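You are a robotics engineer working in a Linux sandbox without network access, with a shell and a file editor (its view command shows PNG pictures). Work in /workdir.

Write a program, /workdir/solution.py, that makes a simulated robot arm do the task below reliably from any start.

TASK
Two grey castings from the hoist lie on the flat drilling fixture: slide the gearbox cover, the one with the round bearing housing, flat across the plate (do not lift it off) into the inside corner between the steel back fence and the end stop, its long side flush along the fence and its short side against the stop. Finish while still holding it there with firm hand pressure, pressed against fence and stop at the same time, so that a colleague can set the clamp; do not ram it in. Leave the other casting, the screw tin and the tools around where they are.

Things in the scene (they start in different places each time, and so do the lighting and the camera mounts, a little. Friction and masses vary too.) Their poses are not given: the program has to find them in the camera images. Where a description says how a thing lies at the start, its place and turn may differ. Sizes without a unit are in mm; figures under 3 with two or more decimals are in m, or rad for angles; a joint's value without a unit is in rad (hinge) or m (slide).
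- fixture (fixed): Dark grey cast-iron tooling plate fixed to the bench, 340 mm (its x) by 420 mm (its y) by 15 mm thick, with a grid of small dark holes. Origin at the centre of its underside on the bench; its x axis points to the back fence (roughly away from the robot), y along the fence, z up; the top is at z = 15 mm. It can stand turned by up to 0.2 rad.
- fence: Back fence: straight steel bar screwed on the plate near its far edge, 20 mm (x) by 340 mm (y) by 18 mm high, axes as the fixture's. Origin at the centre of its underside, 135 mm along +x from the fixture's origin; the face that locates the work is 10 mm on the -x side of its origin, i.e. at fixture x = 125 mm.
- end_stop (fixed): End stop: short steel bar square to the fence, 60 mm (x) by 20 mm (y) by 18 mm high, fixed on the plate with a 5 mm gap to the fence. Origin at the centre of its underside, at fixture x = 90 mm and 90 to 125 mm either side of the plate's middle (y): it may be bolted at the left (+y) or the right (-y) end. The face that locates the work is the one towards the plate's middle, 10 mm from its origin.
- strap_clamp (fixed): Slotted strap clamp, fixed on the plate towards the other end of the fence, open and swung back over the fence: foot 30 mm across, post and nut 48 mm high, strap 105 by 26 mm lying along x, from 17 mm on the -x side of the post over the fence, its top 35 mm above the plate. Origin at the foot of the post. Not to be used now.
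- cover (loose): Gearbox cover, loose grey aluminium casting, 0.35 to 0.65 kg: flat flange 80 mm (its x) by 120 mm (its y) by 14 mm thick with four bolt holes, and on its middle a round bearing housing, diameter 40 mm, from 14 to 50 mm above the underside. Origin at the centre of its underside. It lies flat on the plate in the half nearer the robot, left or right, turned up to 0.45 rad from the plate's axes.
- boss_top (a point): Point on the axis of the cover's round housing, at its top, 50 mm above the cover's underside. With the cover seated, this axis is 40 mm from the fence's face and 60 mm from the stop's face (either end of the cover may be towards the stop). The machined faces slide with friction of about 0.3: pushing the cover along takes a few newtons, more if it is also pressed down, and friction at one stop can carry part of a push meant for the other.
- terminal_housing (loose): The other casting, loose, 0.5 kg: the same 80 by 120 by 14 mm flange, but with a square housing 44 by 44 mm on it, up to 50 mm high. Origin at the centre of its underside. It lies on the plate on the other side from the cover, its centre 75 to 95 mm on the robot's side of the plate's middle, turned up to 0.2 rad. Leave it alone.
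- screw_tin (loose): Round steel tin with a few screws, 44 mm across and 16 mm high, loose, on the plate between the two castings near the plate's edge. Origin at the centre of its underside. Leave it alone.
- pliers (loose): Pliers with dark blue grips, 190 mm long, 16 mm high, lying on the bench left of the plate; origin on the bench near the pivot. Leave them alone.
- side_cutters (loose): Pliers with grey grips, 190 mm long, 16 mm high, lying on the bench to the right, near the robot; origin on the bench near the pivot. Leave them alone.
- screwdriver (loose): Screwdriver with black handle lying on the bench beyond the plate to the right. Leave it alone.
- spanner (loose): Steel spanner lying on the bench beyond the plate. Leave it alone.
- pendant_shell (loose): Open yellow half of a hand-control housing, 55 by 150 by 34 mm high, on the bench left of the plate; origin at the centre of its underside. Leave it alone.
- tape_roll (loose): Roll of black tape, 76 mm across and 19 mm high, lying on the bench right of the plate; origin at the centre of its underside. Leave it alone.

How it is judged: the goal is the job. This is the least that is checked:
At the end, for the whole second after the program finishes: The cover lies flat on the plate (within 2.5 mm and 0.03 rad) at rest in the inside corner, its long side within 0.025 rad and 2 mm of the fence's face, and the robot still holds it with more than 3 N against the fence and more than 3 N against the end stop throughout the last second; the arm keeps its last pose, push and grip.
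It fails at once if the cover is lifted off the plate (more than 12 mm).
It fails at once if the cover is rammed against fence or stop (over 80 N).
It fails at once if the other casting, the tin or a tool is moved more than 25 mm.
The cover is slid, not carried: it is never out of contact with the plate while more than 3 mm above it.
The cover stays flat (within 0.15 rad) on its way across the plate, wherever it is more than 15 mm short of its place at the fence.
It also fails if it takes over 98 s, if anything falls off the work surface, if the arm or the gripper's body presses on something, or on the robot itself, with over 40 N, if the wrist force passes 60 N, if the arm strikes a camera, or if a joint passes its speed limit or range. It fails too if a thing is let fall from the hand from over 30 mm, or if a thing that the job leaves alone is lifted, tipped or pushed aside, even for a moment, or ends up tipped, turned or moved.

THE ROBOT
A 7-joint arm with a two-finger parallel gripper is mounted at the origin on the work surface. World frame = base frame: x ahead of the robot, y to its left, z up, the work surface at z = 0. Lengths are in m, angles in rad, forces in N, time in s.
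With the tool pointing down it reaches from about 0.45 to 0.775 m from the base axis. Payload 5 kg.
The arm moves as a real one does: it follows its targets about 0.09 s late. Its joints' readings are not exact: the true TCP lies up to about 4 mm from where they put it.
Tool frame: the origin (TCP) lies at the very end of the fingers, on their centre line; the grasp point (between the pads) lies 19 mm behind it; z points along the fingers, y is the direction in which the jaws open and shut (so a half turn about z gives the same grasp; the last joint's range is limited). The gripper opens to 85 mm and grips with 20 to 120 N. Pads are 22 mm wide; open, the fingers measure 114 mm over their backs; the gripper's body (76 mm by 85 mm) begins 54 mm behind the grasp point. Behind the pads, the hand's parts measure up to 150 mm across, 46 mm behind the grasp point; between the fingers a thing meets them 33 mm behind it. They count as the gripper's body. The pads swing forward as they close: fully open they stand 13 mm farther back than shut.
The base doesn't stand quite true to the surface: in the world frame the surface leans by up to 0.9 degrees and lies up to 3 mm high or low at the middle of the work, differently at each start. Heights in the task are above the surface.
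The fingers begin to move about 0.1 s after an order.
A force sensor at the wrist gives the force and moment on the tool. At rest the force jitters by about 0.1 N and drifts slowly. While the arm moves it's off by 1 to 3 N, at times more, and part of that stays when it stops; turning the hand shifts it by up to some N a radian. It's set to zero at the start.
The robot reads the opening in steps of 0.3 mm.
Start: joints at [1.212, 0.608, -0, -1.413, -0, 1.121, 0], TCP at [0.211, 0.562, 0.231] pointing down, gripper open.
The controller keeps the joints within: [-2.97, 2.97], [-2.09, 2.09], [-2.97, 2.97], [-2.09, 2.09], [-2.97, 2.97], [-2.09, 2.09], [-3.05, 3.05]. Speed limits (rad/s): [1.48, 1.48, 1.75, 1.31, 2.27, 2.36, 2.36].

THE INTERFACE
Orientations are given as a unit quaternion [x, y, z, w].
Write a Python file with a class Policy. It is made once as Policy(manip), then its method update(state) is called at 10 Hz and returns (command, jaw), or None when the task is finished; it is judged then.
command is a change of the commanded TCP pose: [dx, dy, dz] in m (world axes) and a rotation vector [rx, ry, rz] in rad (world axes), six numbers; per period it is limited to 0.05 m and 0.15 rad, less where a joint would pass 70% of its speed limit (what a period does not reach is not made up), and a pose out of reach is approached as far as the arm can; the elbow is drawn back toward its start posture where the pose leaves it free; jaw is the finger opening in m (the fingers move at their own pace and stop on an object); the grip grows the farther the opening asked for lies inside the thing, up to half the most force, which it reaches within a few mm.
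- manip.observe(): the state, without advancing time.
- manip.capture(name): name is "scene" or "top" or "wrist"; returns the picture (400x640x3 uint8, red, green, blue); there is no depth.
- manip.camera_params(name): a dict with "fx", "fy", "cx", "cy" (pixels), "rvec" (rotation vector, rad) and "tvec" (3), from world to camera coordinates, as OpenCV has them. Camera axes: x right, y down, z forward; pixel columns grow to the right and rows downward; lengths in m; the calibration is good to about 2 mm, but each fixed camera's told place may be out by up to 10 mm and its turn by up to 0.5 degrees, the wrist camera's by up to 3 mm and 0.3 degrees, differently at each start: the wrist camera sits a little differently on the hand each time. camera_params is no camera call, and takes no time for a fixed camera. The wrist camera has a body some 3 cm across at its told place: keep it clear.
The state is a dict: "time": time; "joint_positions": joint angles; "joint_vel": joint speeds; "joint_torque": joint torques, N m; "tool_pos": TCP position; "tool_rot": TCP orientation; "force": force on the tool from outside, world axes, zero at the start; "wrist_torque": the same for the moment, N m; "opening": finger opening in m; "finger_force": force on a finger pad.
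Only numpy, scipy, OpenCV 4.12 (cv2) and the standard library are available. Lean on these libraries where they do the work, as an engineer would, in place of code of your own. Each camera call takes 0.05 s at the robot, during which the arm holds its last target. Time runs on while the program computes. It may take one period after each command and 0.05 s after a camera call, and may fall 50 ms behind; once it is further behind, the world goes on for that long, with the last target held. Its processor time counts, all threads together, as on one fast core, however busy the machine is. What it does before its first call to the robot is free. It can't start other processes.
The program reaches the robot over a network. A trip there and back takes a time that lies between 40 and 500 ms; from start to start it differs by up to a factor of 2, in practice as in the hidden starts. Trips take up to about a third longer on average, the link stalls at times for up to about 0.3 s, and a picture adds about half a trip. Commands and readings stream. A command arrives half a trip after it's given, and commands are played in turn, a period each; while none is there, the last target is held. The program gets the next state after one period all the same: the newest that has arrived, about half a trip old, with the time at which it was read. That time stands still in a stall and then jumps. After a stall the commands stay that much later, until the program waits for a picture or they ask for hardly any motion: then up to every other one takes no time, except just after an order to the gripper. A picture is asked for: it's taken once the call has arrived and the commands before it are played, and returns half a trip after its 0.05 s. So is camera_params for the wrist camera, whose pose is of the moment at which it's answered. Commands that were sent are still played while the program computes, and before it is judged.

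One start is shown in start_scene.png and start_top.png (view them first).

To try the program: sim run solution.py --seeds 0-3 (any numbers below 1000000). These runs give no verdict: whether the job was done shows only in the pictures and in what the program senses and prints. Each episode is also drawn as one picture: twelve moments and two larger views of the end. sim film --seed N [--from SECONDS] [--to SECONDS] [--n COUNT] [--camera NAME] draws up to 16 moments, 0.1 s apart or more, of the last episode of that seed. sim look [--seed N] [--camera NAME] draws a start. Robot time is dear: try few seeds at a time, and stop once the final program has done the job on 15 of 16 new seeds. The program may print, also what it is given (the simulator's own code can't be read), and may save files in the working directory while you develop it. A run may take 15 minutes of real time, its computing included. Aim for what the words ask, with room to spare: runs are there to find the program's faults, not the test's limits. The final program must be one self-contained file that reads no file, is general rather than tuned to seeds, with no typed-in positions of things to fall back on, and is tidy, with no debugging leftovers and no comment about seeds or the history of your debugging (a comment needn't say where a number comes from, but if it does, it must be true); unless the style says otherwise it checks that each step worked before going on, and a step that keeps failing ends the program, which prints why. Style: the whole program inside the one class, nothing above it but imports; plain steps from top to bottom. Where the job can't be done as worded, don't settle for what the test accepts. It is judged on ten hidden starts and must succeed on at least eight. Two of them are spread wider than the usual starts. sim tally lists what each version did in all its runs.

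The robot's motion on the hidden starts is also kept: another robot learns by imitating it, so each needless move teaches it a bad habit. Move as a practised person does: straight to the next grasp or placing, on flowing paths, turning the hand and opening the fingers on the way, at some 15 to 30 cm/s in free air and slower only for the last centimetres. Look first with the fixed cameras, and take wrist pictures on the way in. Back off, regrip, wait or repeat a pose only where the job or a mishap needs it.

View /workdir/start_scene.png

View /workdir/start_top.png

```bash
cd /workdir; ls -la; sim --help; sim run --help; sim look --help; sim film --help; nproc; python3 -V
```

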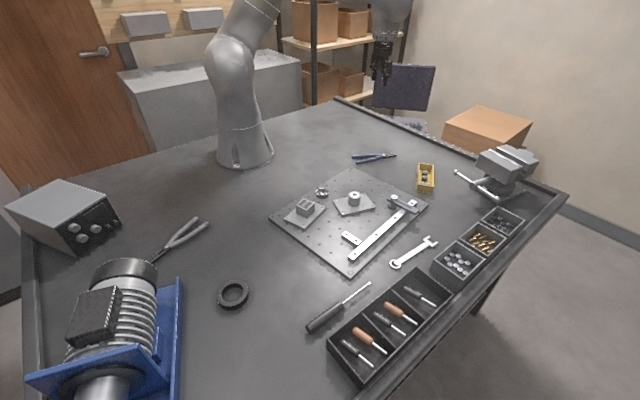

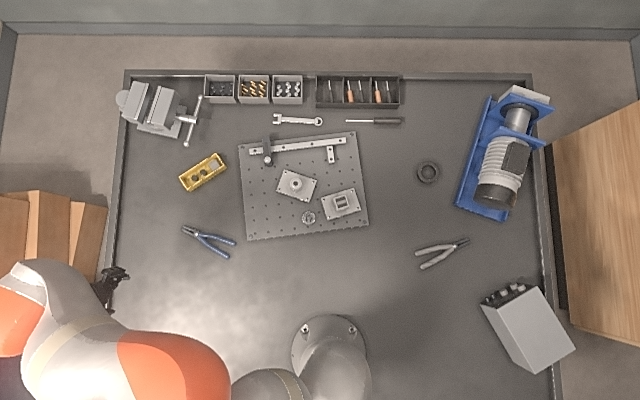

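```text
total 704
drwxr-xr-x  3 agent agent   4096 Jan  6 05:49 .
drwxr-xr-x 23 root  root    4096 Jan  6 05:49 ..
drwxr-xr-x  2 agent agent   4096 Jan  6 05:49 pics
-rw-r--r--  1 agent agent 352087 Jan  1  1970 start_scene.png
-rw-r--r--  1 agent agent 355708 Jan  1  1970 start_top.png
usage: sim [-h] {run,look,film,tally} ...

positional arguments:
  {run,look,film,tally}

options:
  -h, --help            show this help message and exit
usage: sim run [-h] [--seeds SEEDS] [--film] program

positional arguments:
  program

options:
  -h, --help     show this help message and exit
  --seeds SEEDS
  --film
usage: sim look [-h] [--seed SEED] [--camera CAMERA]

options:
  -h, --help       show this help message and exit
  --seed SEED
  --camera CAMERA
usage: sim film [-h] [--seed SEED] [--from START] [--to STOP] [--n N]
                [--camera CAMERA]

options:
  -h, --help       show this help message and exit
  --seed SEED
  --from START
  --to STOP
  --n N
  --camera CAMERA
4
Python 3.13.15
```

```bash
cd /workdir; ls -la . pics; sim tally; for s in 0 1 2; do sim look --seed $s --camera top; done; sim look --seed 0 --camera wrist; sim look --seed 0; ls pics; python3 -c "import cv2,scipy;print(cv2.__version__,scipy.__version__)"; python3 -c "import matplotlib"
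```

```text
.:
total 704
drwxr-xr-x  3 agent agent   4096 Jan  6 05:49 .
drwxr-xr-x 23 root  root    4096 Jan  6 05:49 ..
drwxr-xr-x  2 agent agent   4096 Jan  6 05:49 pics
-rw-r--r--  1 agent agent 352087 Jan  1  1970 start_scene.png
-rw-r--r--  1 agent agent 355708 Jan  1  1970 start_top.png

pics:
total 8
drwxr-xr-x 2 agent agent 4096 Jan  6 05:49 .
drwxr-xr-x 3 agent agent 4096 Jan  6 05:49 ..
no runs yet
picture: /workdir/pics/look_1.png
picture: /workdir/pics/look_2.png
picture: /workdir/pics/look_3.png
picture: /workdir/pics/look_4.png
picture: /workdir/pics/look_5.png
look_1.png
look_2.png
look_3.png
look_4.png
look_5.png
4.12.0 1.16.1
Traceback (most recent call last):
  File "<string>", line 1, in <module>
    import matplotlib
ModuleNotFoundError: No module named 'matplotlib'
```

```bash
cd /workdir; python3 -c "
import cv2,numpy as np
im=[cv2.imread(f'pics/look_{i}.png') for i in range(1,6)]
print([i.shape for i in im])
cv2.imwrite('m.png',np.vstack([np.hstack(im[:2]),np.hstack(im[2:4])]))"
```

View /workdir/m.png

```text
[(400, 640, 3), (400, 640, 3), (400, 640, 3), (400, 640, 3), (400, 640, 3)]
```

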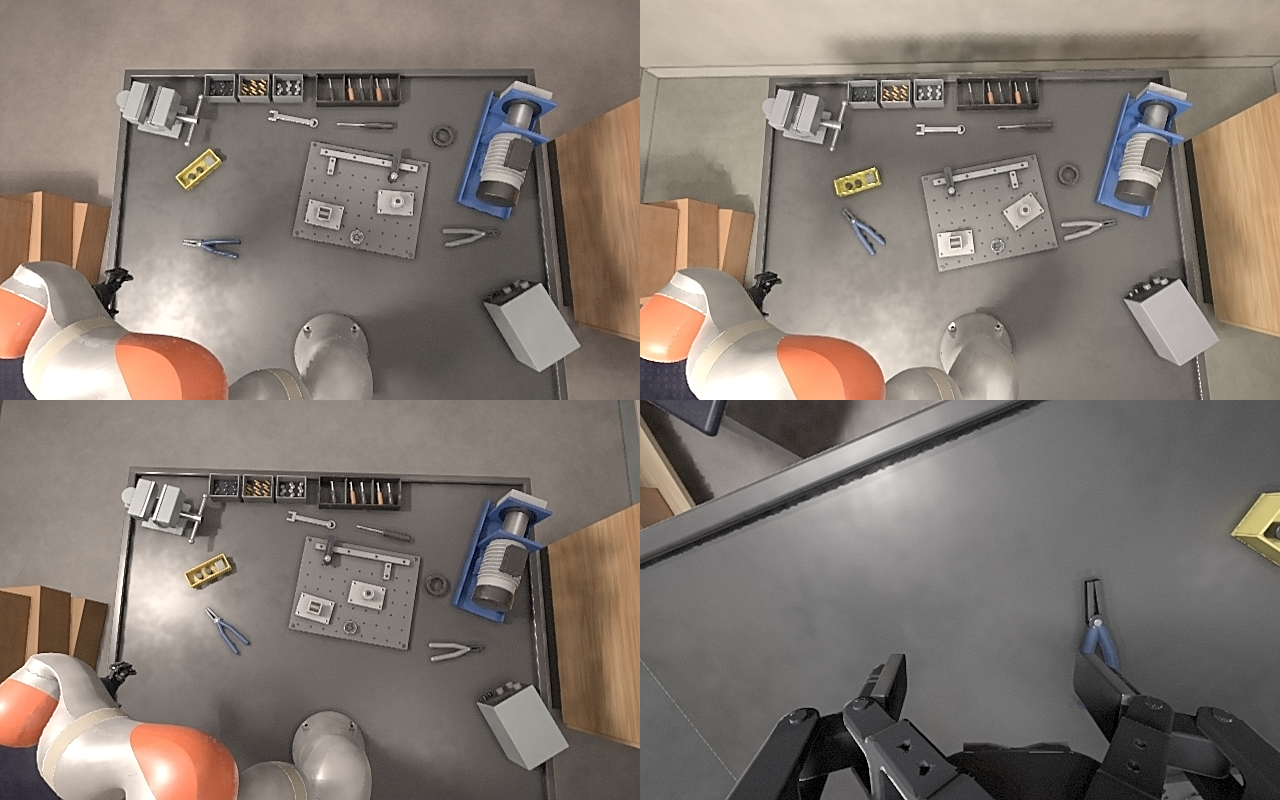

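```bash
cd /workdir; mkdir -p data; cat > probe.py <<'E'
import numpy as np, pickle, glob
from scipy.spatial.transform import Rotation as R
class Policy:
    def __init__(s,m): s.m=m
    def update(s,st):
        d={'st':st}
        for n in ('top','scene','wrist'):
            d[n]=(s.m.capture(n),s.m.camera_params(n)); p=d[n][1]
            Rc=R.from_rotvec(np.ravel(p['rvec'])).as_matrix(); c=-Rc.T@np.ravel(p['tvec'])
            print(n,p,c,s.m.observe()['time'])
        Rt=R.from_quat(st['tool_rot']).as_matrix()
        print(st);print(Rt.round(3));print(Rt.T@(c-st['tool_pos']));print((Rt.T@Rc.T).round(3))
        pickle.dump(d,open('data/p%d.pkl'%len(glob.glob('data/p*.pkl')),'wb'))
        return None
E
sim run probe.py --seeds 0; ls data pics
```

```text
seed 0: ran (2.38 s)
  peaks (forces smoothed over 0.04 s; joint_speed as a share of its limit): {'wrist_N': 0.03, 'joint_speed': 0.0}
  printed:
    top {'fx': 345.75945184974995, 'fy': 345.75945184974995, 'cx': 326.3326593278705, 'cy': 198.84266337662626, 'rvec': array([ 2.12851558, -2.15136209,  0.15580667]), 'tvec': array([0.01931353, 0.50611498, 1.13719765])} [0.32901592 0.00782386 1.20059618] 0.2167
    scene {'fx': 291.77668101926633, 'fy': 291.77668101926633, 'cx': 321.11419174191883, 'cy': 200.20051426990747, 'rvec': array([ 2.05704258,  0.99118928, -0.46679338]), 'tvec': array([-0.32754594, -0.17231281,  1.26071146])} [ 1.05459093 -0.43618145  0.65111838] 0.5167
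    wrist {'fx': 284.0125606761017, 'fy': 284.0125606761017, 'cx': 316.82294862131545, 'cy': 201.1480120390624, 'rvec': array([-2.80889173,  0.50848403,  0.07472369]), 'tvec': array([0.01381198, 0.53661394, 0.55133597])} [0.22278224 0.63431257 0.37434247] 0.9917
    {'time': 0.0, 'joint_positions': array([ 1.21197219e+00,  6.07784561e-01,  5.33601135e-05, -1.41318894e+00,
           -8.88900615e-08,  1.12052791e+00,  5.27318220e-05]), 'joint_vel': array([-0.00381095, -0.00147774, -0.0031424 , -0.00017989,  0.00181919,
            0.00608001,  0.00061706]), 'joint_torque': array([-2.27311426e-01, -5.85187947e+01, -6.19090116e-01,  2.37363412e+01,
           -6.57235314e-01,  3.38675175e-02,  2.47096074e-02]), 'tool_pos': array([0.2106816 , 0.5618122 , 0.23133434]), 'tool_rot': array([ 8.21943374e-01,  5.69569212e-01,  2.88400031e-05, -3.84751779e-05]), 'force': array([0., 0., 0.]), 'wrist_torque': array([-0.00309612, -0.00200269, -0.00465706]), 'finger_force': 0.0, 'opening': 0.08534599999999999}
    [[ 0.351  0.936  0.   ]
     [ 0.936 -0.351  0.   ]
     [ 0.    -0.    -1.   ]]
    [ 0.0721452  -0.01413524 -0.14300112]
    [[ 0.001 -0.958 -0.287]
     [ 1.     0.001  0.   ]
     [ 0.    -0.287  0.958]]
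1 run
data:
p0.pkl

pics:
look_1.png
look_2.png
look_3.png
look_4.png
look_5.png
```

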